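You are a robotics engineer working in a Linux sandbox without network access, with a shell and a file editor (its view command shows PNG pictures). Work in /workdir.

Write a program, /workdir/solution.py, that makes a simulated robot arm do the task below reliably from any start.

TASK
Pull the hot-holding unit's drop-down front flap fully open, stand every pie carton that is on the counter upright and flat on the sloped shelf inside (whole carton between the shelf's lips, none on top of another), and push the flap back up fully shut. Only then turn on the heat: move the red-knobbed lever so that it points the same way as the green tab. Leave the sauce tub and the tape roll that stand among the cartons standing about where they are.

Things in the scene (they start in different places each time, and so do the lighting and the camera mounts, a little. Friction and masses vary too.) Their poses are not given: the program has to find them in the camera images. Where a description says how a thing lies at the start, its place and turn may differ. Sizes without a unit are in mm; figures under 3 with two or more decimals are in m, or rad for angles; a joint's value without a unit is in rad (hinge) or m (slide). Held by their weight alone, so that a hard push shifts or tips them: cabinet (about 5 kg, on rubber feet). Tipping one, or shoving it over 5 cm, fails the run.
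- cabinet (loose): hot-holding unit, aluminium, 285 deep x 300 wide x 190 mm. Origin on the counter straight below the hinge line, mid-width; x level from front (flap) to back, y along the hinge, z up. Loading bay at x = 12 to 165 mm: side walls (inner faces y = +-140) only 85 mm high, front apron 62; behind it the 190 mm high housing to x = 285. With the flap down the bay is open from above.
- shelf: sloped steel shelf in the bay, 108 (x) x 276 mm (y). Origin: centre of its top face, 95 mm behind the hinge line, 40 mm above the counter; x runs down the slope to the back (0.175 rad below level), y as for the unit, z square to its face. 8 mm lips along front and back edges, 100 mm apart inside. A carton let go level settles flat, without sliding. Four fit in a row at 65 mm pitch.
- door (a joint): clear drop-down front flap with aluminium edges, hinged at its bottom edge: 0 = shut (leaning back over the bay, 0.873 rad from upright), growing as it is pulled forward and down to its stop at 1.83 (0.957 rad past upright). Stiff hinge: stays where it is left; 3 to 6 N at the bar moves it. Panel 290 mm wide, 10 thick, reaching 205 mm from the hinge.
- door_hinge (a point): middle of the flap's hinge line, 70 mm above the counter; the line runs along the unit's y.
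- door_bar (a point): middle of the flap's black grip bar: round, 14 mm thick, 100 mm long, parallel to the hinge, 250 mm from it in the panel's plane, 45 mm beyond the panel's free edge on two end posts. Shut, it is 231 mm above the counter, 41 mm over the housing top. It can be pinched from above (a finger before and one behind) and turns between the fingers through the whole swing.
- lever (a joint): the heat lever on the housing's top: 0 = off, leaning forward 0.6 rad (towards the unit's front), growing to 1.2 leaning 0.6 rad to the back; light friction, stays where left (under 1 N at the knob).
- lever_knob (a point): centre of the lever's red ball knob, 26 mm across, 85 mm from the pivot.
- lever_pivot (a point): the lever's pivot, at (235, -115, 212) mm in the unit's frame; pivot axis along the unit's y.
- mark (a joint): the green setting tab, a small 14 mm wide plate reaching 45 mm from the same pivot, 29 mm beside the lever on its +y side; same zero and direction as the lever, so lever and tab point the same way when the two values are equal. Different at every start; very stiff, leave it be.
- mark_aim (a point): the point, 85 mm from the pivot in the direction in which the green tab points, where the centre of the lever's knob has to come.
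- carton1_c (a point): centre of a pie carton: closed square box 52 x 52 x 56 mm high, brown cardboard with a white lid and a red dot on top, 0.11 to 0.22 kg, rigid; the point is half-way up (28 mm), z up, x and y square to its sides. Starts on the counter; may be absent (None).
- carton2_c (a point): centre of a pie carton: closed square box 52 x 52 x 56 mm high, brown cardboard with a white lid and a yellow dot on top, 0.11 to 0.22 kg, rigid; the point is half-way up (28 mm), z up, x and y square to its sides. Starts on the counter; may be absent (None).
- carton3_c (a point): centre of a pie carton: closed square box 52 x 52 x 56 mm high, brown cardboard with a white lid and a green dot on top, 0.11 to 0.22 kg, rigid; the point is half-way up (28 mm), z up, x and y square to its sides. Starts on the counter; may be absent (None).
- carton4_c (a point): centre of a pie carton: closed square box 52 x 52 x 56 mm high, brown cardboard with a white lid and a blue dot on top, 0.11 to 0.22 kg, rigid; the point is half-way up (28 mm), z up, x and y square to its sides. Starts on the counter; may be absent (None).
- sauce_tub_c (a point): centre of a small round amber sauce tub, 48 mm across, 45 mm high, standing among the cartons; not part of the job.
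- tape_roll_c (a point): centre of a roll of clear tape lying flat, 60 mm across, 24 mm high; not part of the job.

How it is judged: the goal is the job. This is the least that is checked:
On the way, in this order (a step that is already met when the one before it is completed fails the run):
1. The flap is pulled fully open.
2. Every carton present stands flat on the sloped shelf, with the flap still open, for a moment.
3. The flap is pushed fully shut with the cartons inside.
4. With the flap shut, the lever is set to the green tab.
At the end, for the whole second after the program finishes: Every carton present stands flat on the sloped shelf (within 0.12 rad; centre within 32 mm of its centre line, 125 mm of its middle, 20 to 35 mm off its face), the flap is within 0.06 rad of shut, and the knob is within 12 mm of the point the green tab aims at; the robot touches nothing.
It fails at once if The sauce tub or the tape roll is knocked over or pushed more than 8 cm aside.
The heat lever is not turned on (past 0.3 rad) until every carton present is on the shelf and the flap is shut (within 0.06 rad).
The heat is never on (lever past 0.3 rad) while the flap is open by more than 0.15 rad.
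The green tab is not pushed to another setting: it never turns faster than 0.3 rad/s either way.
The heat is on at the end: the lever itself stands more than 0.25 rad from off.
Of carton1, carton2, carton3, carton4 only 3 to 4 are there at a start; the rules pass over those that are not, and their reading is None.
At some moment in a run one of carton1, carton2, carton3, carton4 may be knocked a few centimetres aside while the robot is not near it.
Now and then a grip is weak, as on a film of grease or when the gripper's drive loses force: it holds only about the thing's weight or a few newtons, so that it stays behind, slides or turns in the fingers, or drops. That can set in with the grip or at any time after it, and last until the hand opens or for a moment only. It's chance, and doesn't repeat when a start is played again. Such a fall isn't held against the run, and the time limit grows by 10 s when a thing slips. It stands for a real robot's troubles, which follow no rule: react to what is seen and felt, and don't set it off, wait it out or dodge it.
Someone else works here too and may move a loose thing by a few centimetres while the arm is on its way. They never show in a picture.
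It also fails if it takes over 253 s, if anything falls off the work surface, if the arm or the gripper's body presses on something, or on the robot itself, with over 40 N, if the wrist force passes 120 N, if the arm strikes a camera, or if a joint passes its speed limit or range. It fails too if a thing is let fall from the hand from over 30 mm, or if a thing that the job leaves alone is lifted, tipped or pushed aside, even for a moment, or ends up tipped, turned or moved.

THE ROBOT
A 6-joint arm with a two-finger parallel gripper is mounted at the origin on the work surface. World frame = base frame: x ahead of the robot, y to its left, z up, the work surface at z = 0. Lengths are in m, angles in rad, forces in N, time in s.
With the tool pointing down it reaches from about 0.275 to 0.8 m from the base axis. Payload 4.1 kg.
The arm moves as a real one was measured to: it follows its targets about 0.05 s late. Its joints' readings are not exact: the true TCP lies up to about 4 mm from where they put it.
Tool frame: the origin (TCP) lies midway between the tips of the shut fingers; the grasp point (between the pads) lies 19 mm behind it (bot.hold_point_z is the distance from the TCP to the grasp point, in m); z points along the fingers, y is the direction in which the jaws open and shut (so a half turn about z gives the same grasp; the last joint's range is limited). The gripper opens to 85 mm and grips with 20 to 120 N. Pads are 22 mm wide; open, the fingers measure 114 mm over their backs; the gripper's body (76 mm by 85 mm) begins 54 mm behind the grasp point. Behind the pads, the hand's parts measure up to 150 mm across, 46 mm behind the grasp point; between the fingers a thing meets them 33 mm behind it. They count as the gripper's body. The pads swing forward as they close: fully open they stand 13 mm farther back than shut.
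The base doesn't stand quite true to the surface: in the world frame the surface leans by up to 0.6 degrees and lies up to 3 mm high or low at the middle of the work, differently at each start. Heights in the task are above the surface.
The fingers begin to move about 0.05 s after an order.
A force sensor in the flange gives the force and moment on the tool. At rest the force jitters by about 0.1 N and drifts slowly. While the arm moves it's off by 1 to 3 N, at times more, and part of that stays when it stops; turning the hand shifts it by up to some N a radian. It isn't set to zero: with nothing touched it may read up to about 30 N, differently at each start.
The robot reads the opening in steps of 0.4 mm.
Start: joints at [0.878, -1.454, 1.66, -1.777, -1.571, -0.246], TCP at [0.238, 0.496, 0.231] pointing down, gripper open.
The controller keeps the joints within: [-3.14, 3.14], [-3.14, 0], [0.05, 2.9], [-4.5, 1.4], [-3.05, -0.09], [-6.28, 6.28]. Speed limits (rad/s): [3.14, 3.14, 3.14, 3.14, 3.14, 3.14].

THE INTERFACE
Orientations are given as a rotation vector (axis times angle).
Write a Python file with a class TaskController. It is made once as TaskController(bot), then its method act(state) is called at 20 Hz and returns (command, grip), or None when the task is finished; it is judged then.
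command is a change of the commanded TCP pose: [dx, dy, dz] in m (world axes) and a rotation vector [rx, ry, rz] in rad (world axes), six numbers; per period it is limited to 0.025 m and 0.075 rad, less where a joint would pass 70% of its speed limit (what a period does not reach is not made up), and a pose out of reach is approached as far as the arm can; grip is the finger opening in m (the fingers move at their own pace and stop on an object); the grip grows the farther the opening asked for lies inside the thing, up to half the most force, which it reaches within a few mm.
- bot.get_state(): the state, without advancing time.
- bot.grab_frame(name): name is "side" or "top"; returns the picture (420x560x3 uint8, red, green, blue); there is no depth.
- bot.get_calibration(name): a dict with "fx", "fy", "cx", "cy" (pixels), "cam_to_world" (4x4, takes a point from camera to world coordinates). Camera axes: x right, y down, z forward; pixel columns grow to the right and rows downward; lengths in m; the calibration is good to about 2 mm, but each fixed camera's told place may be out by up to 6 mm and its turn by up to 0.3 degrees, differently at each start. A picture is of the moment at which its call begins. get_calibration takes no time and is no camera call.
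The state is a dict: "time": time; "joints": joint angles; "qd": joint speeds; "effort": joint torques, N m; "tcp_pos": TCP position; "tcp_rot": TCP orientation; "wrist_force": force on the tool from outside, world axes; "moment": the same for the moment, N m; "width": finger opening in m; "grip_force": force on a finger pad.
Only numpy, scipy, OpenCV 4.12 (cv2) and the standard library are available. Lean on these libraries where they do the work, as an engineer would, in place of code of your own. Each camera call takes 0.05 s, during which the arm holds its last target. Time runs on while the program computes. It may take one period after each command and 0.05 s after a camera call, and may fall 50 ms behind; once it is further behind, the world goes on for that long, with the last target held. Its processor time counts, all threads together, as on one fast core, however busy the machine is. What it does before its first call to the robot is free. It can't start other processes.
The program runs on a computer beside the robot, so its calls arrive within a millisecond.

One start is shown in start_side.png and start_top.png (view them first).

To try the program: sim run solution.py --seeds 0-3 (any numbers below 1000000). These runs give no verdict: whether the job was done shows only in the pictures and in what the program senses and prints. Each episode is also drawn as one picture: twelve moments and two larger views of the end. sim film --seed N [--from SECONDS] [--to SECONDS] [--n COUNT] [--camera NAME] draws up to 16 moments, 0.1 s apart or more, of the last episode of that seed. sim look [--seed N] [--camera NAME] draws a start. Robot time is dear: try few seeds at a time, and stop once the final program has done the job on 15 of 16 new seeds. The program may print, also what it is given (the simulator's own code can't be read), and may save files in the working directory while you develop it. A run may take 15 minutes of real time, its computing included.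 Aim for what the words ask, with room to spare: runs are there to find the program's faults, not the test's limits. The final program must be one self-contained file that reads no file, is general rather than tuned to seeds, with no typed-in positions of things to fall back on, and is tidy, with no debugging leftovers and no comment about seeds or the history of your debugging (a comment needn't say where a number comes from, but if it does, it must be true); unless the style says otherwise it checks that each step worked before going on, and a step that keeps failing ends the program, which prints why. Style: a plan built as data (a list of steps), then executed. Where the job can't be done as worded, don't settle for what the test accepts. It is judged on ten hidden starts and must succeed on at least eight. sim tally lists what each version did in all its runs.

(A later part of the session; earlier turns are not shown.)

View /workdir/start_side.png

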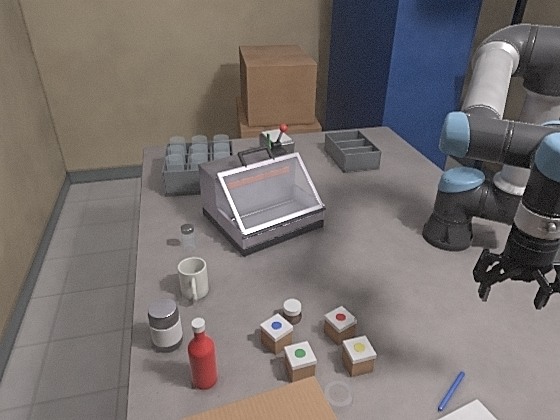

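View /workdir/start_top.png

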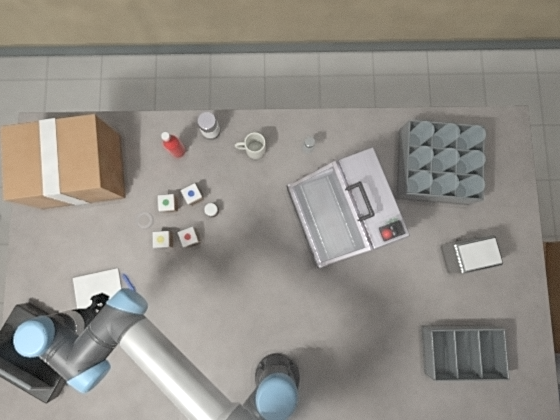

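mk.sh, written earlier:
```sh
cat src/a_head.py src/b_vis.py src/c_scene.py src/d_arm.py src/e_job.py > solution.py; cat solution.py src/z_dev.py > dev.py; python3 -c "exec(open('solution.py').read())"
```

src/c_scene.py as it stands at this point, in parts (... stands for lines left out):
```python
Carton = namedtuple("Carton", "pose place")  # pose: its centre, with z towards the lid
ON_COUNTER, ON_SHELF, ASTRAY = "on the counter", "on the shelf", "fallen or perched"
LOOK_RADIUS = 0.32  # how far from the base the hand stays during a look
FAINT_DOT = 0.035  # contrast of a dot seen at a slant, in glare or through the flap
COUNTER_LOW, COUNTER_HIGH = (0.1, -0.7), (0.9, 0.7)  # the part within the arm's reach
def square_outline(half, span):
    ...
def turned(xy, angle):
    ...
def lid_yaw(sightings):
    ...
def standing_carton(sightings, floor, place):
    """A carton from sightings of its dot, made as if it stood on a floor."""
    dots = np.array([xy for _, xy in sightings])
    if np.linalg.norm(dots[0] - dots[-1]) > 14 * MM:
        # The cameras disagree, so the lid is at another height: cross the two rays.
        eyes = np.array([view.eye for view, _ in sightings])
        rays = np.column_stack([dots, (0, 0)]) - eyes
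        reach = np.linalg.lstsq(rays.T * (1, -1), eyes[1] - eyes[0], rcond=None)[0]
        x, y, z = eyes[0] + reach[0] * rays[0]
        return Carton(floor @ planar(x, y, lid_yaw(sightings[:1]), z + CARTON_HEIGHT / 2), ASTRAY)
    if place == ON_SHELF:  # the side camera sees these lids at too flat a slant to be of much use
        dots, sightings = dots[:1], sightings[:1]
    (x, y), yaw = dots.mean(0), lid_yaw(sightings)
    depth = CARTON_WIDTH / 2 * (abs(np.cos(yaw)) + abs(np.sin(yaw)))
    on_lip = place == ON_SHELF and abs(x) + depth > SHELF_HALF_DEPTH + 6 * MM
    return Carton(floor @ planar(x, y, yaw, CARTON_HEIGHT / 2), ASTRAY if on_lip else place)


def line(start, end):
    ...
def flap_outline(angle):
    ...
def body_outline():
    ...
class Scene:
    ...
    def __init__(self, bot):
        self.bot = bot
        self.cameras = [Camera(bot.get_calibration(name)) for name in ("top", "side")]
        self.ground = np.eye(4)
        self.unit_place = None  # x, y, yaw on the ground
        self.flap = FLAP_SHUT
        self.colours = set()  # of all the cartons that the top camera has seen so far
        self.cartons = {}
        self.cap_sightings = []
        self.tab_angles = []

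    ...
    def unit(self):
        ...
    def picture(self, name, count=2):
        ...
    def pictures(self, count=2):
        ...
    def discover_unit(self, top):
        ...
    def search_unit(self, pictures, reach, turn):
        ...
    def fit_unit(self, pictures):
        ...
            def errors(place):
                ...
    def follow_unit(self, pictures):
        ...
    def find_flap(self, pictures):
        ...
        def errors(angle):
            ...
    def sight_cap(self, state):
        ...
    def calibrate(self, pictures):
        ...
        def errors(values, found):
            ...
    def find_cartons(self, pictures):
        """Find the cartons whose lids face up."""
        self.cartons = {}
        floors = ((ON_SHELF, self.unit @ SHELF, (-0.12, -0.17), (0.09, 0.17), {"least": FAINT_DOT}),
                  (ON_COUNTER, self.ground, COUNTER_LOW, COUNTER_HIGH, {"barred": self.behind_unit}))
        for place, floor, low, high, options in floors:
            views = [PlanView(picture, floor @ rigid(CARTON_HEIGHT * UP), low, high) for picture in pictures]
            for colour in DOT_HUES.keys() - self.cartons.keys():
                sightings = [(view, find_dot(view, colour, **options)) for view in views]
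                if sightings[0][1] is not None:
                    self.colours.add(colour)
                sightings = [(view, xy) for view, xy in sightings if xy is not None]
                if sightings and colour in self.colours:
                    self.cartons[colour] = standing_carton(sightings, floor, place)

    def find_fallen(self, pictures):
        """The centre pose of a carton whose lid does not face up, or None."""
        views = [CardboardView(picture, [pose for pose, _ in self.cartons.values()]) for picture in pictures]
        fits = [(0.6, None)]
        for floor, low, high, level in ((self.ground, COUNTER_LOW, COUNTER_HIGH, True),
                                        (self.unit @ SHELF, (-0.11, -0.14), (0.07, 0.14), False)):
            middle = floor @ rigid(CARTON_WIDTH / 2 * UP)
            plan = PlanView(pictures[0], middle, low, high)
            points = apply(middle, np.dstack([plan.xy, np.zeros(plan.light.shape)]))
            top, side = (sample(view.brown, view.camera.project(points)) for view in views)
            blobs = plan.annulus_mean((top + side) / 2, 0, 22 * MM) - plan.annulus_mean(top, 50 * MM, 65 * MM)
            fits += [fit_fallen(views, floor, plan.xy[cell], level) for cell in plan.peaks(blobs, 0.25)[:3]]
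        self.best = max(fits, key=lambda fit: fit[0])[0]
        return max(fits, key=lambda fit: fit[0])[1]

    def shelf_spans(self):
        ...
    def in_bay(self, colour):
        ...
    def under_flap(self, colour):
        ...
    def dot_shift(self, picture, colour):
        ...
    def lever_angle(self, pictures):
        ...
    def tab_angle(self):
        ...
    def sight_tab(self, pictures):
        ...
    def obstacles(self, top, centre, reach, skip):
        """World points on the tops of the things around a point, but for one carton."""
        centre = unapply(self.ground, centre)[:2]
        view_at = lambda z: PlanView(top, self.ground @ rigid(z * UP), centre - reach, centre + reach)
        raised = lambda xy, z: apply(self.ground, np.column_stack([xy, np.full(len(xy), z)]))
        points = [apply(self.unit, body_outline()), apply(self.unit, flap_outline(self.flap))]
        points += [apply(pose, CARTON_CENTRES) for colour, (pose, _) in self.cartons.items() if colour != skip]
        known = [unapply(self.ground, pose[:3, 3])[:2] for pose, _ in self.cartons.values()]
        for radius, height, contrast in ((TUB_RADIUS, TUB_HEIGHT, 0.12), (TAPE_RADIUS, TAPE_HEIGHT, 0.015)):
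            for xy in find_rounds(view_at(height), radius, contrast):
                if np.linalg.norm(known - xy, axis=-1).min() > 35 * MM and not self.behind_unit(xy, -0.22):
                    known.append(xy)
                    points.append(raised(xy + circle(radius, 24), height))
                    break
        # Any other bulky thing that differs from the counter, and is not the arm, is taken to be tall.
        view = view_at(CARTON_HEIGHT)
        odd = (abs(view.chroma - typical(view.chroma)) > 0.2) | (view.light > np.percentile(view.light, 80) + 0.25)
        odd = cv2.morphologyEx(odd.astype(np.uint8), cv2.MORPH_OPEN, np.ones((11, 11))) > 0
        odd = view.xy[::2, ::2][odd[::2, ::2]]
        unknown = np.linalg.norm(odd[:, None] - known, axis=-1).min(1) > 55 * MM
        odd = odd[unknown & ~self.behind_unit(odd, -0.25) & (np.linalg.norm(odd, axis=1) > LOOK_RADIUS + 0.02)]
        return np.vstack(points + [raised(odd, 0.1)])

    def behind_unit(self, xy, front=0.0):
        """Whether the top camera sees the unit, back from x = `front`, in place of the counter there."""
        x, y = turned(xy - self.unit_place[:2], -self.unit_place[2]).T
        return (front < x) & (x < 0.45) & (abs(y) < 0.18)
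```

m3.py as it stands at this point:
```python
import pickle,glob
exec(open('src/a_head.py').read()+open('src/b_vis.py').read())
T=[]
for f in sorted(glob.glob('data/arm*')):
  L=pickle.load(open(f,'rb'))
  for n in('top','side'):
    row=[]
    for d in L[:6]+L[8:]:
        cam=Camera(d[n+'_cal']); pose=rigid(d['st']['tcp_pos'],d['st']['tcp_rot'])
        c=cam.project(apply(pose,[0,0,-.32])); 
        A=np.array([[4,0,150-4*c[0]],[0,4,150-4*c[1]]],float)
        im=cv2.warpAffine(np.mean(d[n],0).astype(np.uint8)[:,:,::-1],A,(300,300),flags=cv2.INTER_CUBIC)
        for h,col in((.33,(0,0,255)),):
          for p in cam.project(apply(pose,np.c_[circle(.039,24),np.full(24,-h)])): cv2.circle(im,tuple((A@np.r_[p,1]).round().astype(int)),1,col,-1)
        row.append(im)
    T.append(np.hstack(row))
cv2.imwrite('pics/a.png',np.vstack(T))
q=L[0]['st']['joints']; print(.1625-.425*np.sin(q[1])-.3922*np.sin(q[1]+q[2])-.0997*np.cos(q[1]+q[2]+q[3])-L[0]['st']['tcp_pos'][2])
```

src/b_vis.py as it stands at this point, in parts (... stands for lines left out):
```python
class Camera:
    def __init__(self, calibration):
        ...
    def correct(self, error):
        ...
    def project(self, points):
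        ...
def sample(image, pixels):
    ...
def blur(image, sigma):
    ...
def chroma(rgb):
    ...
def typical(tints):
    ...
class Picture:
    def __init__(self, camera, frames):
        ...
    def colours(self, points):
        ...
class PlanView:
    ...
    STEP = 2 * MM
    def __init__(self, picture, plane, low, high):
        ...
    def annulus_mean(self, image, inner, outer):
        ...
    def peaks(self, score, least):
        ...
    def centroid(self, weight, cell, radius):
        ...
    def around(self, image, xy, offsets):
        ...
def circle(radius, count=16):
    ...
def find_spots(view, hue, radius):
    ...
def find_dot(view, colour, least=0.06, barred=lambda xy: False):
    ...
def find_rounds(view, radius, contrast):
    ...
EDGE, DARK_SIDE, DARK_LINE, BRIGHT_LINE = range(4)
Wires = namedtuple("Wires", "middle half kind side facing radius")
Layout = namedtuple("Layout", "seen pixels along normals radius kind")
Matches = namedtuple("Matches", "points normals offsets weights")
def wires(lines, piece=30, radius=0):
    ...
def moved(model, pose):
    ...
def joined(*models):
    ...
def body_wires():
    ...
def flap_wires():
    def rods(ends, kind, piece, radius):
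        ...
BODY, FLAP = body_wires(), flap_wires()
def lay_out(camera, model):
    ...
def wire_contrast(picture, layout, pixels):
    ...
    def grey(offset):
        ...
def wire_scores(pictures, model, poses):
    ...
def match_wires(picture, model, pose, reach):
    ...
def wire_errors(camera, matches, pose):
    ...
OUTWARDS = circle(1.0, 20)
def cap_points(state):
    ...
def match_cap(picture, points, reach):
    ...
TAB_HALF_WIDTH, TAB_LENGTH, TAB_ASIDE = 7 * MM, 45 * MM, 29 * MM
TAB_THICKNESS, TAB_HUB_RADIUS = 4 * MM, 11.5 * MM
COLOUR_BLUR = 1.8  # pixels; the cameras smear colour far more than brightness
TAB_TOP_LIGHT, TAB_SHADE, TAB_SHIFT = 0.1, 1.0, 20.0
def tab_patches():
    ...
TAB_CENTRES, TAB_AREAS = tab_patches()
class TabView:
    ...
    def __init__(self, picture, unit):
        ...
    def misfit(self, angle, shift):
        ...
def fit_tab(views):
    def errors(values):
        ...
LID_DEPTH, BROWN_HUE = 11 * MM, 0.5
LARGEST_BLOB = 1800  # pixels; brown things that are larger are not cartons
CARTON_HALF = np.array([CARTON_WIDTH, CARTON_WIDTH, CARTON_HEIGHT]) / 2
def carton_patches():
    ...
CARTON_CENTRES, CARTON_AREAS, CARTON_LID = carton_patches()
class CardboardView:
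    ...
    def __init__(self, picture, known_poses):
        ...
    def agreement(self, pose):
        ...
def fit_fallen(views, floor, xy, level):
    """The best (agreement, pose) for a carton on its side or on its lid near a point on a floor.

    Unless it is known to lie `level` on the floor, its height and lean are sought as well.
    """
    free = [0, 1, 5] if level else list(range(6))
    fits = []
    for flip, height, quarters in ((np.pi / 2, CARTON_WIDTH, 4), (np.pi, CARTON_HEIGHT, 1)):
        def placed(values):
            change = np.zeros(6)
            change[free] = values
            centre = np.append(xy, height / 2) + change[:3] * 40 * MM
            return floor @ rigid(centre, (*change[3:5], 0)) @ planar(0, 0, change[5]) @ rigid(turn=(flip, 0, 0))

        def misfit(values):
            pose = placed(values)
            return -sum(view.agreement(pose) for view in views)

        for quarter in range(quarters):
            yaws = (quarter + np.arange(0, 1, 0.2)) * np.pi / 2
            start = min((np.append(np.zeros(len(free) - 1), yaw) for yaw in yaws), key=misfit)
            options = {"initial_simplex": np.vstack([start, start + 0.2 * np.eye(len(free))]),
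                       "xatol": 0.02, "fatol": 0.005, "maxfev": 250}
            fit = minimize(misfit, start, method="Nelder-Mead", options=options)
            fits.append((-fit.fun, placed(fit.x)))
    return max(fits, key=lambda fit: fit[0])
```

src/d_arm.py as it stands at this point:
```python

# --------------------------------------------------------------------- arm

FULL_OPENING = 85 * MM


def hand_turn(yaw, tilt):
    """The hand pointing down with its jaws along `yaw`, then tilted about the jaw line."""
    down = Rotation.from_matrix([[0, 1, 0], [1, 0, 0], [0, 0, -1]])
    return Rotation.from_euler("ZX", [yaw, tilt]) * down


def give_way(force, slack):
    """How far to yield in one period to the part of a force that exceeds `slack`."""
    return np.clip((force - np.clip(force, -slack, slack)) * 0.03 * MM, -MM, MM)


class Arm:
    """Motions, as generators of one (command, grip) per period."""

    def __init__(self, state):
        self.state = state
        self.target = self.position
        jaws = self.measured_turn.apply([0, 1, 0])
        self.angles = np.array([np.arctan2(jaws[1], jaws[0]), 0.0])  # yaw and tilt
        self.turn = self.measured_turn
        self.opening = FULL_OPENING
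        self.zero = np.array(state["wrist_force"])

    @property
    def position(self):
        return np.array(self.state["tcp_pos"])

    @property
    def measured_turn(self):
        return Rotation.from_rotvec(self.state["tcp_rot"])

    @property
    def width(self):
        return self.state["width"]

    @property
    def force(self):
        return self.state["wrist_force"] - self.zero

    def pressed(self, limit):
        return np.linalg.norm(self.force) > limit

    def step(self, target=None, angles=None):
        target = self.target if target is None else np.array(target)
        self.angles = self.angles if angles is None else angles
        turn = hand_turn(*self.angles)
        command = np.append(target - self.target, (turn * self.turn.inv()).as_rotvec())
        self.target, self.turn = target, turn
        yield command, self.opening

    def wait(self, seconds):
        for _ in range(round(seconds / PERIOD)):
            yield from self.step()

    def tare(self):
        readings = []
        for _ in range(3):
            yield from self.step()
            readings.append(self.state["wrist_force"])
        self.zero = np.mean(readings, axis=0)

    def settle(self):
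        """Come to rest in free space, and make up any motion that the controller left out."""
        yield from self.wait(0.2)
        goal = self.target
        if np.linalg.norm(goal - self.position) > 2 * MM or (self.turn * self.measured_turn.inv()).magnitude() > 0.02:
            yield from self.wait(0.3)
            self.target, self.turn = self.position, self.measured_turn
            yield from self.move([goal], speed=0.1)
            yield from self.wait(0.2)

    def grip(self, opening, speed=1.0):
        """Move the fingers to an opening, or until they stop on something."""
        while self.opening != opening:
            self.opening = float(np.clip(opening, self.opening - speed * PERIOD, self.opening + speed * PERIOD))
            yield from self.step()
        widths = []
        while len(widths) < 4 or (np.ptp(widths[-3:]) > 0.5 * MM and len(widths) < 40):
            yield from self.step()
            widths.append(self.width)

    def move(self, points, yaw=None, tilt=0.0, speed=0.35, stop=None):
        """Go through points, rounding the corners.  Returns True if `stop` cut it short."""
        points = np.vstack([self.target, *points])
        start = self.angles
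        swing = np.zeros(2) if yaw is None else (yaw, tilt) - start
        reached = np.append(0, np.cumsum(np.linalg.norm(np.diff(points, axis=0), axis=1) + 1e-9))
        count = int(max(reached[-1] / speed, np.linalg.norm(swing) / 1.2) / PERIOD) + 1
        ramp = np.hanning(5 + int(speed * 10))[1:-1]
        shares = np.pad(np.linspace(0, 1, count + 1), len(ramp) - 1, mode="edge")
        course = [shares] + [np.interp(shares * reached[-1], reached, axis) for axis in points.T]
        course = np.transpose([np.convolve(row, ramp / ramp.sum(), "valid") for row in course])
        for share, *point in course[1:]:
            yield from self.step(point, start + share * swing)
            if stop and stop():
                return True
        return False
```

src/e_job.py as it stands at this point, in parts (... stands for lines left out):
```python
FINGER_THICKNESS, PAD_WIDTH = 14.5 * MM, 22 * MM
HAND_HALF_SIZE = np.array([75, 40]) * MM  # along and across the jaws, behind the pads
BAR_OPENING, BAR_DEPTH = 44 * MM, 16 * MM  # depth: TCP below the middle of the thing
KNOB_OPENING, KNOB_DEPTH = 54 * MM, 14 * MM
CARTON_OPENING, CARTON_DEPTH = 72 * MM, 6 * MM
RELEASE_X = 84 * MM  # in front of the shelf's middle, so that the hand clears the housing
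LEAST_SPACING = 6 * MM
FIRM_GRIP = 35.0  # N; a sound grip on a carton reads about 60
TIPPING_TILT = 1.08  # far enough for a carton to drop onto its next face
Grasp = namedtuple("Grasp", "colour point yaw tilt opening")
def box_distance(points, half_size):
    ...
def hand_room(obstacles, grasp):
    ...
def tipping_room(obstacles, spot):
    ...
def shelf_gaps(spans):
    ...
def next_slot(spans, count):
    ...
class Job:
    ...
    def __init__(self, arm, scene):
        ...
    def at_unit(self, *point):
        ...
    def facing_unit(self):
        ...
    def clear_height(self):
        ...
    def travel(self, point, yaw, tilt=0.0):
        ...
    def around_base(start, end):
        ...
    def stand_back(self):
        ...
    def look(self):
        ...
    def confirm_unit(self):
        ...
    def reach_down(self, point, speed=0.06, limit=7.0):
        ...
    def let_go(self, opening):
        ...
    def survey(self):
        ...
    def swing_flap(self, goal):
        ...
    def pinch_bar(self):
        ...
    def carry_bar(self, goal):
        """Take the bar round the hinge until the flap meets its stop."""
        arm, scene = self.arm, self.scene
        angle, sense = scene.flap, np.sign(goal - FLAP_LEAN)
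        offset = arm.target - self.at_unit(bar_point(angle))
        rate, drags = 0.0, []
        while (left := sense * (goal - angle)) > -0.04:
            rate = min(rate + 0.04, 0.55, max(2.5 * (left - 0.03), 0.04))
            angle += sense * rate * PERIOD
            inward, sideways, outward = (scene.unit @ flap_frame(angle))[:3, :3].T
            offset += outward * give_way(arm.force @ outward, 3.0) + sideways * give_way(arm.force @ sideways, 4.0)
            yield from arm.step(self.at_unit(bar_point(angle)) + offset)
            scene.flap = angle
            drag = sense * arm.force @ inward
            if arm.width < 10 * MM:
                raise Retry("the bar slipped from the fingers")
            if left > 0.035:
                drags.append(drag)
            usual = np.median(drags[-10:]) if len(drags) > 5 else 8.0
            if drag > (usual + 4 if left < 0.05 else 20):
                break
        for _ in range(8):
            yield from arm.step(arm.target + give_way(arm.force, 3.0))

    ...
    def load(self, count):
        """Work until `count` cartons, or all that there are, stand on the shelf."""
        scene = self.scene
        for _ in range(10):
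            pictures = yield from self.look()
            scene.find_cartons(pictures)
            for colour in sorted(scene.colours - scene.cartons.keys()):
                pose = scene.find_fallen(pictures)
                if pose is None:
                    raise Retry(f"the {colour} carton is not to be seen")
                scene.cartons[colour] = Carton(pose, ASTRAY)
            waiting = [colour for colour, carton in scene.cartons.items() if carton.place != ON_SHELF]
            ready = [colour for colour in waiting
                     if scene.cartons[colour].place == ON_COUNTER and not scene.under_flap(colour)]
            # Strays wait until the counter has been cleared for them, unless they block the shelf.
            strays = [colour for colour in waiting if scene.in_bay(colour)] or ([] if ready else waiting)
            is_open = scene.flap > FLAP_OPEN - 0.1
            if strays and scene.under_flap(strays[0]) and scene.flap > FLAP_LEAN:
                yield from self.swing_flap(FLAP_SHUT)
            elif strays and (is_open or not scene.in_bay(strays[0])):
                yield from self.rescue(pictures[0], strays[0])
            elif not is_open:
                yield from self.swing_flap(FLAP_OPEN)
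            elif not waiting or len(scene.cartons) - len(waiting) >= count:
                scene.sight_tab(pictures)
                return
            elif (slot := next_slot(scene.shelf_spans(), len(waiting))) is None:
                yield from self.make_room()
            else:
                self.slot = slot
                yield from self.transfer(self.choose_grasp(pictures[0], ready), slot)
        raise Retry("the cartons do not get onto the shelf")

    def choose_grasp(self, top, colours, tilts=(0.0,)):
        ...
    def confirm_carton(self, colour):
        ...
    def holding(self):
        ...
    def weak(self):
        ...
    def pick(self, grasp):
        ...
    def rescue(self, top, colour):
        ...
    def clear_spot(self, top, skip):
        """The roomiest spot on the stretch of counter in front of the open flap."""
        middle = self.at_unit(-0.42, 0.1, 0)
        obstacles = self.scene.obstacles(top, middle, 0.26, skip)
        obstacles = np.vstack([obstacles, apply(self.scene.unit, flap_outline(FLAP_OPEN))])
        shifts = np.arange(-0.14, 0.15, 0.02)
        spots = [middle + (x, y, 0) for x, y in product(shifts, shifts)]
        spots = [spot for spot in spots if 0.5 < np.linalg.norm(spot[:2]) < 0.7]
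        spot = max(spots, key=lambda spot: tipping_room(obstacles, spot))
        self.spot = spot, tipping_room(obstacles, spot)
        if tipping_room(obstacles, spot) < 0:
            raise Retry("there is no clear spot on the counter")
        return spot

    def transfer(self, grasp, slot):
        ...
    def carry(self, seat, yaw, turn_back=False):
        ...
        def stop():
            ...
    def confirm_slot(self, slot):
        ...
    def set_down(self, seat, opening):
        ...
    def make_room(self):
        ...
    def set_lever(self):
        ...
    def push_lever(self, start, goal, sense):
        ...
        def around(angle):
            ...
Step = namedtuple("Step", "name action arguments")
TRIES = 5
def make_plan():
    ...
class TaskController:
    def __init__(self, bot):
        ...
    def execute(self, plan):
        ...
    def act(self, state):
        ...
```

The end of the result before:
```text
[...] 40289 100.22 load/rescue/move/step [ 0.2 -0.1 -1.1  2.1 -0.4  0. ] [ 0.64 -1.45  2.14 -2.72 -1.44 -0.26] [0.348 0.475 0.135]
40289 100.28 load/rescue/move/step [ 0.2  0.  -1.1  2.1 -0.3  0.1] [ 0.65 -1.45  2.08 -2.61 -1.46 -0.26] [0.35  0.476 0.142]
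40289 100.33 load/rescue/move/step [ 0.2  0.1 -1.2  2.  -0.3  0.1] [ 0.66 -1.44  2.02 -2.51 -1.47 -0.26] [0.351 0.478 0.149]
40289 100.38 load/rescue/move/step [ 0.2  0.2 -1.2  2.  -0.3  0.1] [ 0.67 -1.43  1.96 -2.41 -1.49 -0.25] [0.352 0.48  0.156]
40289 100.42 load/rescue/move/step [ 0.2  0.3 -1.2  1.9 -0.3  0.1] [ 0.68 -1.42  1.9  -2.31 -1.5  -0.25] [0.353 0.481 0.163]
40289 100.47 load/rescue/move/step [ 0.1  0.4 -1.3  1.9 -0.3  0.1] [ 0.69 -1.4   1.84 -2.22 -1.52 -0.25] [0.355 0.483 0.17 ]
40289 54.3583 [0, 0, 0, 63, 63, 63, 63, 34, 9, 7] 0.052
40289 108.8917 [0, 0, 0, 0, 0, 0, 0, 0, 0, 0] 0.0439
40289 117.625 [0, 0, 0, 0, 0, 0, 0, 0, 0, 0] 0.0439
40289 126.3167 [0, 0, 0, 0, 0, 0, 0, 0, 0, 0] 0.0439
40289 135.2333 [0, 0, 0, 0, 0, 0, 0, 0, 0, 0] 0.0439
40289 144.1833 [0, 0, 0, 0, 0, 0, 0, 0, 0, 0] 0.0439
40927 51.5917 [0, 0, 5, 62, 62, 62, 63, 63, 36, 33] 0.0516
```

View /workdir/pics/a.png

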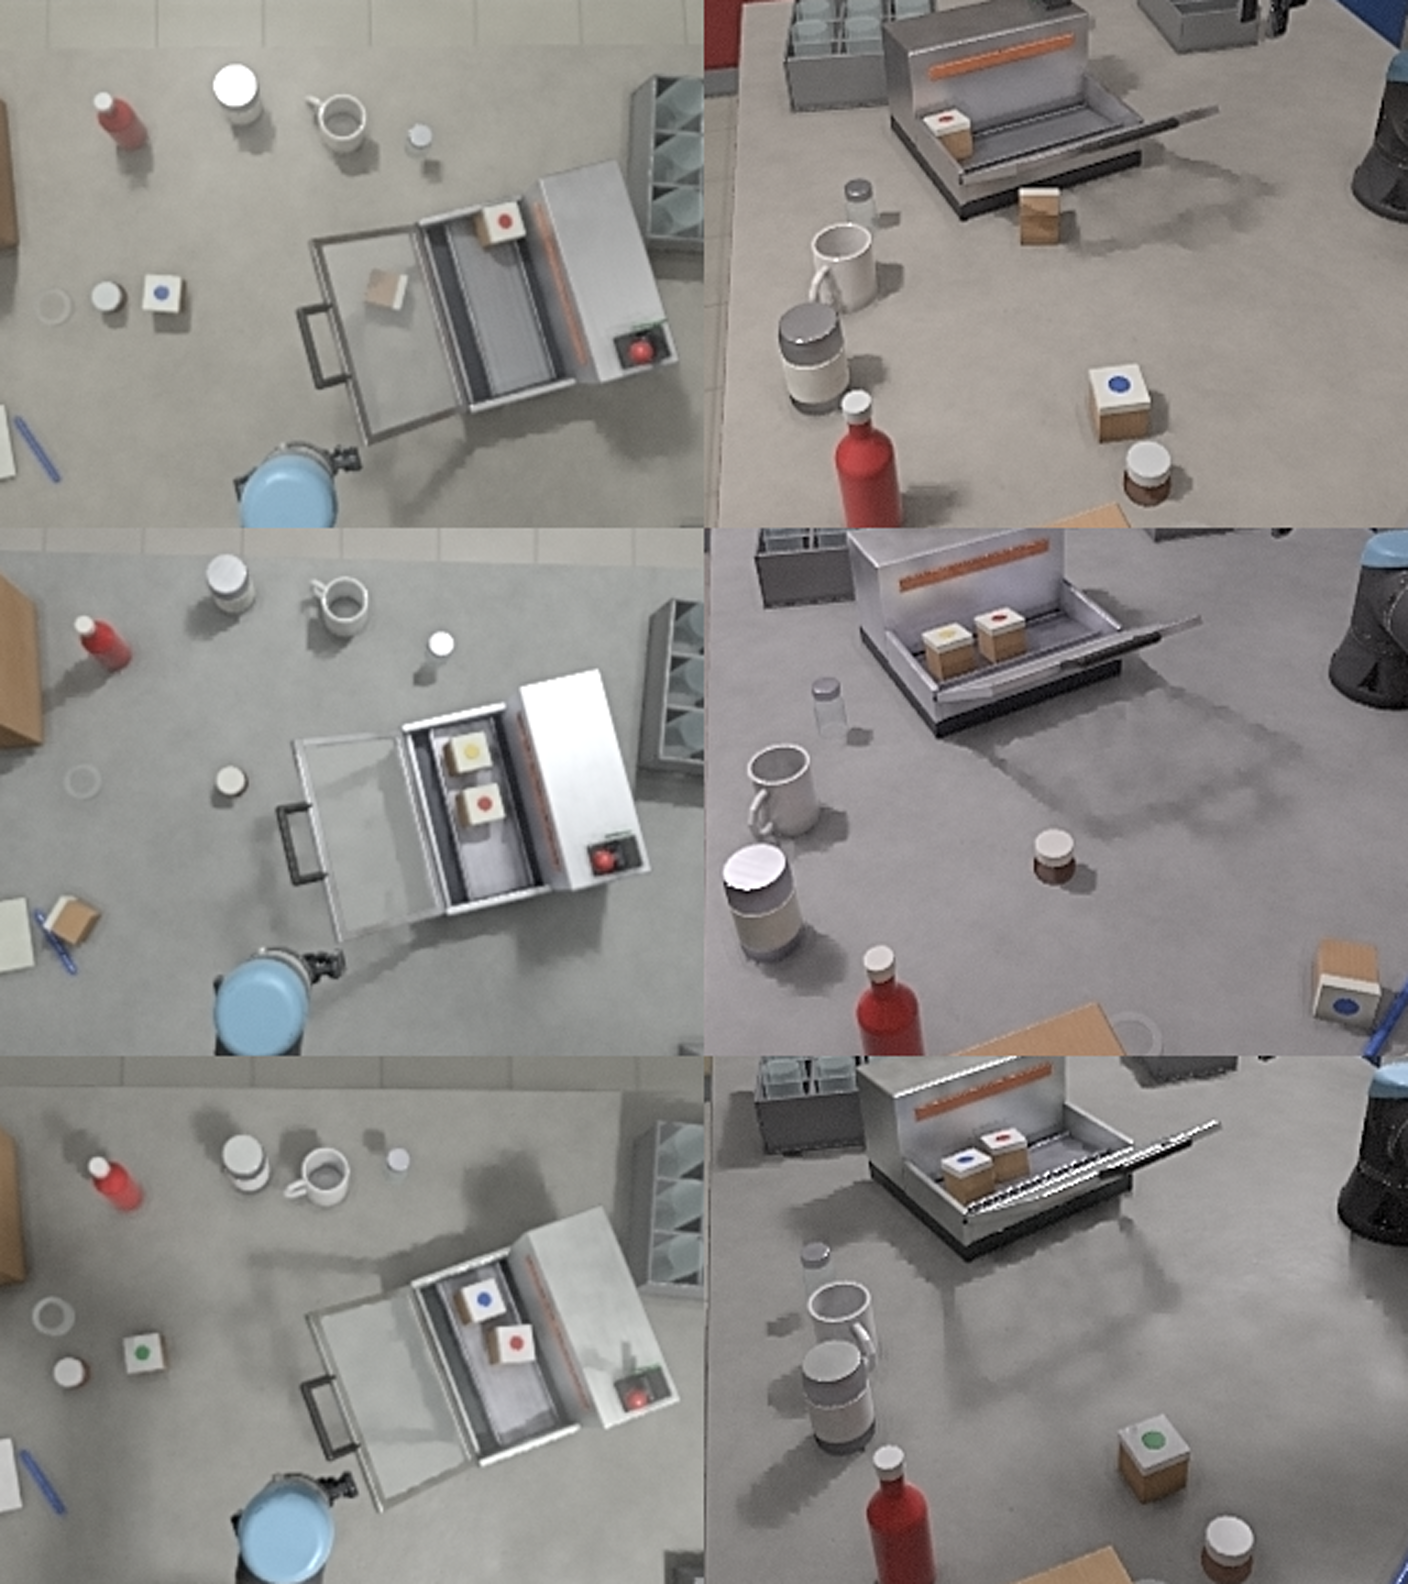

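```bash
cd /workdir; python3 - <<'E'
s=open('src/c_scene.py').read()
s=s.replace('''                if sightings[0][1] is not None:
                    self.colours.add(colour)
                sightings = [(view, xy) for view, xy in sightings if xy is not None]
                if sightings and colour in self.colours:
                    self.cartons[colour] = standing_carton(sightings, floor, place)
''','''                if sightings[0][1] is None:  # from the side alone, a fallen carton's lid looks much the same
                    continue
                carton = standing_carton([(view, xy) for view, xy in sightings if xy is not None], floor, place)
                if carton:
                    self.cartons[colour] = carton
                    self.colours.add(colour)
''').replace("# of all the cartons that the top camera has seen so far","# of all the cartons seen so far")
s=s.replace('''"""A carton from sightings of its dot, made as if it stood on a floor."""''','''"""A carton from sightings of its dot, made as if it stood on a floor; None if they make no sense."""''')
s=s.replace('''        x, y, z = eyes[0] + reach[0] * rays[0]
        return Carton(floor @ planar(x, y, lid_yaw(sightings[:1]), z + CARTON_HEIGHT / 2), ASTRAY)
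''','''        ends = eyes + reach[:, None] * rays
        x, y, z = ends[0]
        if np.linalg.norm(ends[0] - ends[1]) < 6 * MM:
            return Carton(floor @ planar(x, y, lid_yaw(sightings[:1]), z + CARTON_HEIGHT / 2), ASTRAY) if z > 0 else None
        dots, sightings = dots[:1], sightings[:1]  # the side camera has seen something else
''')
a=s.index("        # Any other bulky"); b=s.index("    def behind_unit")
s=s[:a]+'''        # Whatever else differs from the counter, and is not the arm, counts too: as tall if it is bulky.
        view = view_at(CARTON_HEIGHT)
        odd = (abs(view.chroma - typical(view.chroma)) > 0.2) | (view.light > np.percentile(view.light, 80) + 0.25)
        bulky = cv2.morphologyEx(odd.astype(np.uint8), cv2.MORPH_OPEN, np.ones((11, 11))) > 0
        for cells, height in ((bulky, 0.1), (odd & ~bulky, TAPE_HEIGHT)):
            xy = view.xy[::2, ::2][cells[::2, ::2]]
            unknown = np.linalg.norm(xy[:, None] - known, axis=-1).min(1) > 55 * MM
            unknown &= ~self.behind_unit(xy, -0.25) & (np.linalg.norm(xy, axis=1) > LOOK_RADIUS + 0.02)
            points.append(raised(xy[unknown], height))
        return np.vstack(points)

'''+s[b:]
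s=s.replace('''"""The centre pose of a carton whose lid does not face up, or None."""''','''"""The pose of a carton that its dot has not given away, or None."""''')
open('src/c_scene.py','w').write(s)
s=open('src/b_vis.py').read()
s=s.replace("((np.pi / 2, CARTON_WIDTH, 4), (np.pi, CARTON_HEIGHT, 1))","((0, CARTON_HEIGHT, 1), (np.pi / 2, CARTON_WIDTH, 4), (np.pi, CARTON_HEIGHT, 1))").replace("for a carton on its side or on its lid near a point on a floor","for a carton resting on any face near a point on a floor")
open('src/b_vis.py','w').write(s)
s=open('src/d_arm.py').read()
s=s.replace("np.linalg.norm(swing) / 1.2)","np.linalg.norm(swing / TURN_SPEEDS))").replace("FULL_OPENING = 85 * MM\n","FULL_OPENING = 85 * MM\nTURN_SPEEDS = (1.2, 0.6)  # rad/s, in yaw and in tilt\n")
open('src/d_arm.py','w').write(s)
s=open('src/e_job.py').read()
s=s.replace("0.5 < np.linalg.norm(spot[:2]) < 0.7","0.55 < np.linalg.norm(spot[:2]) < 0.72")
s=s.replace('''            scene.find_cartons(pictures)
            for colour in sorted''','''            is_open = scene.flap > FLAP_OPEN - 0.1
            scene.find_cartons(pictures)
            for colour in sorted''').replace('''                if pose is None:
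''','''                if pose is None:  # the flap may hide it
                    yield from self.swing_flap(FLAP_SHUT if is_open else FLAP_OPEN)
''')
a=s.index("            # Strays wait"); b=s.index("            if strays and scene.under_flap")
s=s[:a]+'''            strays = sorted(set(waiting) - set(ready), key=scene.in_bay, reverse=True)
            if ready and is_open:  # clear the counter first, unless a stray blocks the shelf
                strays = list(filter(scene.in_bay, strays))
'''+s[b:]
s=s.replace('''            if arm.width < 10 * MM:
                raise Retry("the bar slipped from the fingers")''','''            if self.weak():
                raise Retry("the grip on the bar gave way")''')
open('src/e_job.py','w').write(s)
E
sh mk.sh; cp -n data/old/* data/; sed -i 's/^  for k,vs in dict.*/  for k,vs in dict(TAB_THICKNESS=(.003,.005),TAB_HUB_RADIUS=(.0105,.012),COLOUR_BLUR=(1.6,2.),TAB_TOP_LIGHT=(-.2,.4),TAB_SHADE=(.3,3),TAB_SHIFT=(8,50),TAB_LENGTH=(.0435,.0465)).items():/; s/^    S.append((U,P,.%d/    0 and S.append((U,P,'"'"'%d/; s/d\[24:\]/d/g; s/o\[24:,4\]/o[:,4]/; s/1.48\*np.median(abs(d))/np.sqrt(np.mean(d*d))/' t7.py; OMP_NUM_THREADS=1 python3 t7.py
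```

```text
38662 open [0.92 0.97 0.82 1.48 2.  ] [np.int64(334), np.int64(410)]
38990 open [0.68 0.65 0.68 1.1  0.77] [np.int64(221), np.int64(396)]
39384 open [0.51 0.5  0.51 0.76 1.25] [np.int64(327), np.int64(402)]
39395 open [0.71 0.71 0.7  0.78 1.18] [np.int64(321), np.int64(396)]
39472 open [1.06 1.03 1.08 0.67 1.45] [np.int64(341), np.int64(419)]
39509 open [0.94 0.92 0.95 1.07 1.93] [np.int64(335), np.int64(404)]
39573 open [0.64 0.53 0.65 1.36 1.63] [np.int64(178), np.int64(414)]
39602 open [0.56 0.59 0.55 0.89 1.46] [np.int64(336), np.int64(416)]
39785 open [0.99 1.66 0.98 1.12 1.27] [np.int64(254), np.int64(418)]
40289 open [0.75 0.74 0.75 0.83 1.81] [np.int64(335), np.int64(411)]
40927 open [0.76 0.82 0.73 1.04 1.  ] [np.int64(362), np.int64(420)]
40988 open [0.74 0.78 0.73 1.22 1.09] [np.int64(330), np.int64(433)]
41996 open [0.74 0.76 0.72 1.01 1.84] [np.int64(336), np.int64(408)]
42699 open [0.94 0.96 0.93 0.77 1.39] [np.int64(333), np.int64(407)]
42856 open [0.93 0.95 0.93 1.04 1.  ] [np.int64(329), np.int64(400)]
43087 open [1.14 1.33 1.11 0.93 0.76] [np.int64(331), np.int64(396)]
all: med 0.022 mad 0.058 | open: mean 0.022 rms 0.187| res 1.005 1.363
TAB_THICKNESS 0.003 all: med 0.029 mad 0.071 | open: mean 0.029 rms 0.260| res 1.020 1.389
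TAB_THICKNESS 0.005 all: med 0.023 mad 0.068 | open: mean 0.023 rms 0.184| res 0.990 1.352
TAB_HUB_RADIUS 0.0105 all: med 0.027 mad 0.053 | open: mean 0.027 rms 0.194| res 0.991 1.377
TAB_HUB_RADIUS 0.012 all: med 0.024 mad 0.062 | open: mean 0.024 rms 0.184| res 1.016 1.379
COLOUR_BLUR 1.6 all: med 0.013 mad 0.051 | open: mean 0.013 rms 0.179| res 1.084 1.385
COLOUR_BLUR 2.0 all: med 0.037 mad 0.074 | open: mean 0.037 rms 0.196| res 0.987 1.470
TAB_TOP_LIGHT -0.2 all: med 0.065 mad 0.061 | open: mean 0.065 rms 0.202| res 1.049 1.425
TAB_TOP_LIGHT 0.4 all: med -0.008 mad 0.058 | open: mean -0.008 rms 0.188| res 0.984 1.323
TAB_SHADE 0.3 all: med 0.011 mad 0.059 | open: mean 0.011 rms 0.071| res 0.940 1.225
TAB_SHADE 3 all: med 0.033 mad 0.066 | open: mean 0.033 rms 0.260| res 1.024 1.435
TAB_SHIFT 8 all: med -0.006 mad 0.055 | open: mean -0.006 rms 0.192| res 1.003 1.384
TAB_SHIFT 50 all: med 0.050 mad 0.046 | open: mean 0.050 rms 0.192| res 1.015 1.341
TAB_LENGTH 0.0435 all: med 0.045 mad 0.073 | open: mean 0.045 rms 0.196| res 1.010 1.448
TAB_LENGTH 0.0465 all: med -0.001 mad 0.059 | open: mean -0.001 rms 0.253| res 1.002 1.332
```

```bash
cd /workdir; sed -i 's/TAB_TOP_LIGHT, TAB_SHADE, TAB_SHIFT = .*/TAB_TOP_LIGHT, TAB_SHADE, TAB_SHIFT = 0.3, 0.4, 20.0/' src/b_vis.py
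cat >> src/y_drop.py <<'E'
_TE=TaskController
class TaskController(_TE):
    """Staged troubles: bar lost mid-swing; third carton put where it leaves no room."""
    def __init__(s,bot):
        _TE.__init__(s,bot); s.cut=[]; s.t0=None
        if s.id in STAGE:
            s.n=99; tr=s.job.transfer; cnt=[0]
            def transfer(g,slot):
                k=len(s.job.scene.shelf_spans()); cnt[0]+=1
                return tr(g,STAGE[s.id].get(k,slot))
            s.job.transfer=transfer
    def act(s,st):
        r=_TE.act(s,st)
        if r is None or s.id not in STAGE: return r
        w=s.log[-1]['where']; f=s.job.scene.flap
        if 'carry_bar' in w:
            if len(s.cut)==0 and f>.85 or len(s.cut)==1 and s.t>60 and f<.4: s.cut.append(s.t); print('%.1f CUT'%s.t,f)
            if s.cut and s.t-s.cut[-1]<.5: return r[0],.0145
        return r
STAGE={'39384':{2:-.065},'39602':{1:.005,2:-.098}}
E
sh mk.sh; OMP_NUM_THREADS=1 python3 t7.py | head -17;  time sim run drop.py --seeds 3,4,21,23
```

```text
38662 open [0.9  0.92 0.83 1.38 1.87] [np.int64(334), np.int64(410)]
38990 open [0.66 0.62 0.67 1.06 0.73] [np.int64(221), np.int64(396)]
39384 open [0.49 0.48 0.52 0.69 1.13] [np.int64(327), np.int64(402)]
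39395 open [0.71 0.71 0.7  0.78 1.03] [np.int64(321), np.int64(396)]
39472 open [1.08 1.04 1.08 0.67 1.33] [np.int64(341), np.int64(419)]
39509 open [0.95 0.93 0.95 1.09 1.51] [np.int64(335), np.int64(404)]
39573 open [0.66 0.48 0.66 1.36 1.5 ] [np.int64(178), np.int64(414)]
39602 open [0.55 0.57 0.55 0.83 1.45] [np.int64(336), np.int64(416)]
39785 open [1.   0.92 1.01 1.08 1.2 ] [np.int64(254), np.int64(418)]
40289 open [0.74 0.69 0.76 0.8  1.61] [np.int64(335), np.int64(411)]
40927 open [0.74 0.76 0.72 0.87 0.94] [np.int64(362), np.int64(420)]
40988 open [0.72 0.72 0.72 0.9  1.06] [np.int64(330), np.int64(433)]
41996 open [0.74 0.74 0.73 0.97 1.37] [np.int64(336), np.int64(408)]
42699 open [0.94 0.95 0.93 0.76 1.38] [np.int64(333), np.int64(407)]
42856 open [0.93 1.02 0.93 1.05 0.97] [np.int64(329), np.int64(400)]
43087 open [1.12 1.16 1.11 0.85 0.69] [np.int64(331), np.int64(396)]
all: med 0.003 mad 0.063 | open: mean 0.003 rms 0.066| res 0.946 1.237
seed 3: ran (126.98 s, 2.68 s of it while the program computed)
  peaks (forces smoothed over 0.04 s; joint_speed as a share of its limit): {'wrist_N': 15.46, 'joint_speed': 0.43}; upsets: ['carton1 was moved 25 mm at 2.9 s', 'carton4 knocked at 33.6 s']
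  printed:
    id 39602
    0.2 b(478,392,-0.32) g(606,273,0.20) r(479,215,-0.16) y(592,367,0.06) slot 0 touch 0.0
    7.8 flap 0.019 [ 0.508  -0.1318 -1.2021]
    15.5 CUT 0.866893813863266
    16.4 s, open the flap: the grip on the bar gave way
    17.6 flap 0.917 [ 0.5078 -0.133  -1.2077]
    27.9 flap 1.834 [ 0.5078 -0.133  -1.2077]
    27.9 b(477,394,-0.31) g(604,274,0.19) r(465,238,-0.17) y(590,368,0.07) slot 0 touch 0.0
    41.3 b(452,472,-0.30) g(604,274,0.19) rS(-10,100,0.00) y(590,368,0.07) slot 100 touch 1.2
    55.6 b(452,472,-0.30) gS(-10,6,0.01) rS(-10,100,0.01) y(590,368,0.06) slot 34 touch -2.0
    67.5 b(452,472,-0.30) gS(-5,52,-0.18) rS(-7,105,-0.15) y(590,368,0.06) slot 34 touch -2.0
    81.5 b(452,472,-0.30) gS(-5,52,-0.18) rS(-7,105,-0.15) yS(-10,-97,0.00) slot -24 touch -4.0
      90.2 hidden yellow side
    96.1 bS(-10,-24,-0.01) gS(-5,52,-0.18) rS(-7,105,-0.15) yS(-10,-97,-0.00) slot -25 touch -1.8
    103.6 CUT 0.38727655670588895
    104.5 s, shut the flap: the grip on the bar gave way
    106.2 flap 0.334 [ 0.5078 -0.133  -1.2077]
    116.8 flap 0.000 [ 0.5078 -0.133  -1.2077]
    116.8 bS(-10,-24,-0.01) gS(-5,52,-0.19) rS(-7,105,-0.20) yS(-10,-97,0.01) slot -25 touch -1.8
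    tab 0.550 [0.552 0.552 0.546 0.547]
    116.8 lever 0.072
    125.3 lever 0.524
    Done.
seed 4: ran (124.59 s, 2.59 s of it while the program computed)
  peaks (forces smoothed over 0.04 s; joint_speed as a share of its limit): {'wrist_N': 15.08, 'joint_speed': 0.42}
  printed:
    id 39384
    0.2 b(502,403,0.20) g(574,264,-0.03) r(678,211,-0.35) y(393,384,-0.00) slot 0 touch 0.0
    7.7 flap 0.000 [ 0.5146 -0.1224 -1.3343]
    7.7 flap 0.036 [ 0.5164 -0.1246 -1.334 ]
    15.4 CUT 0.8500785040891218
    16.3 s, open the flap: the grip on the bar gave way
    17.6 flap 0.894 [ 0.5164 -0.1246 -1.334 ]
    28.2 flap 1.831 [ 0.5164 -0.1246 -1.334 ]
    28.2 b(505,402,0.21) g(578,263,-0.03) r(682,210,-0.35) y(395,383,0.01) slot 0 touch 0.0
    42.1 b(505,402,0.21) g(578,263,-0.03) rS(-11,101,-0.00) y(395,383,0.00) slot 100 touch 0.6
    55.9 b(505,402,0.21) gS(-11,35,-0.01) rS(-11,101,-0.01) y(395,383,0.01) slot 34 touch 1.1
    70.0 bS(-10,-64,-0.01) gS(-11,35,-0.01) rS(-11,101,-0.01) y(395,383,0.00) slot -32 touch 0.5
    80.7 bS(-2,-4,-0.35) gS(-3,52,-0.31) rS(-2,109,-0.15) y(395,383,0.00) slot -32 touch 0.5
    94.0 bS(-2,-4,-0.35) gS(-3,52,-0.31) rS(-2,109,-0.15) yS(-11,-87,-0.01) slot -88 touch 1.2
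    101.6 CUT 0.3839800568919161
    102.5 s, shut the flap: the grip on the bar gave way
    104.1 flap 0.337 [ 0.5164 -0.1246 -1.334 ]
    114.7 flap 0.000 [ 0.5164 -0.1246 -1.334 ]
    114.7 bS(-2,-4,-0.37) gS(-3,52,-0.30) rS(-2,108,-0.15) yS(-11,-87,-0.01) slot -88 touch 1.2
    tab 0.500 [0.501 0.497 0.501 0.498]
    114.7 lever 0.124
    122.8 lever 0.480
    Done.
seed 21: ran (97.1 s, 3.15 s of it while the program computed)
  peaks (forces smoothed over 0.04 s; joint_speed as a share of its limit): {'wrist_N': 18.08, 'joint_speed': 0.42}; upsets: ['carton1 knocked at 37.6 s']
  printed:
    id 42856
    0.2 b(542,309,-0.09) g(632,276,0.27) r(474,223,-0.52) slot 0 touch 0.0
    8.0 flap 0.067 [ 0.4895 -0.1286 -1.3294]
    21.8 flap 1.836 [ 0.4913 -0.1305 -1.3287]
    21.8 b(536,299,-0.09) g(625,267,0.27) r(467,213,-0.52) slot 0 touch 0.0
    35.0 b(536,299,-0.09) g(625,267,0.27) rS(-10,83,-0.01) slot 83 touch 1.6
    41.9 DROP at [-0.354  0.224  0.051]
    43.1 s, load carton 2: the grip went weak
    45.3 b(536,299,-0.09) g(622,267,0.22) rS(23,114,-0.01) slot 0 touch 46.0
    58.7 b(536,299,-0.09) gS(-10,21,-0.00) rS(23,114,-0.00) slot 21 touch 1.4
    72.5 bS(-9,-73,-0.02) gS(-10,21,-0.01) rS(23,114,-0.01) slot -73 touch 1.5
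    86.2 flap 0.000 [ 0.4913 -0.1305 -1.3287]
    86.2 bS(-9,-73,-0.02) gS(-10,21,-0.00) rS(23,114,-0.01) slot -73 touch 1.5
    tab 0.929 [0.932 0.94  0.926 0.926]
    86.2 lever 0.160
    95.4 lever 0.948
    Done.
seed 23: ran (37.15 s, 4.45 s of it while the program computed)
  peaks (forces smoothed over 0.04 s; joint_speed as a share of its limit): {'wrist_N': 16.17, 'joint_speed': 0.3}; upsets: ['carton1 was moved 27 mm at 1.5 s', 'carton4 knocked at 30.6 s']
  printed:
    id 40289
    0.2 b(475,239,0.07) r(440,393,-0.16) y(578,364,-0.31) slot 0 touch 0.0
    7.5 flap 0.046 [ 0.5051 -0.0796 -1.3301]
    7.5 flap 0.054 [ 0.5034 -0.0826 -1.326 ]
    21.2 flap 1.834 [ 0.5034 -0.0826 -1.326 ]
    21.2 b(473,241,0.08) r(459,412,-0.15) y(575,366,-0.31) slot 0 touch 0.0
    28.1 DROP at [-0.043  0.072  0.211]
    29.3 s, load carton 1: the carton slipped from the fingers
    31.5 r(459,412,-0.15) y(575,366,-0.31) slot 83 touch 0.0
      fallen 2.43 (array([0.134, 0.076, 0.065]), array([-0.1 , -0.02, -0.99]))
      tight (np.float64(-0.012321732156887436), Grasp(colour='blue', point=array([ 0.60943129, -0.19410133,  0.06120082]), yaw=np.float64(-2.4802289080608366), tilt=0.45, opening=0.07200000000000001))
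    31.5 s, load carton 1: there is no clear spot on the counter
      fallen 2.46 (array([0.133, 0.076, 0.065]), array([ 0.06,  0.07, -1.  ]))
      tight (np.float64(-0.02039859504360751), Grasp(colour='blue', point=array([ 0.6098917 , -0.1933901 ,  0.06066397]), yaw=np.float64(-2.26535439014724), tilt=0.45, opening=0.07200000000000001))
    31.5 s, load carton 1: there is no clear spot on the counter
      fallen 2.44 (array([0.132, 0.076, 0.066]), array([-0.06, -0.01, -1.  ]))
      tight (np.float64(-0.013048395225259284), Grasp(colour='blue', point=array([ 0.60934266, -0.19227773,  0.06213922]), yaw=np.float64(-2.39745437948863), tilt=0.45, opening=0.07200000000000001))
    31.5 s, load carton 1: there is no clear spot on the counter
      fallen 2.44 (array([0.133, 0.076, 0.066]), array([-0.07, -0.03, -1.  ]))
      tight (np.float64(-0.013592851945951973), Grasp(colour='blue', point=array([ 0.60902123, -0.19283326,  0.06189736]), yaw=np.float64(-2.41329645829098), tilt=0.45, opening=0.07200000000000001))
    31.5 s, load carton 1: there is no clear spot on the counter
    Stopped: could not load carton 1 in 5 tries.
seed 3 drawn, picture: /workdir/pics/film_54_3.png
seed 4 drawn, picture: /workdir/pics/film_54_4.png
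seed 21 drawn, picture: /workdir/pics/film_54_21.png
seed 23 drawn, picture: /workdir/pics/film_54_23.png
4 run

real	3m39.663s
user	0m0.046s
sys	0m0.005s
```

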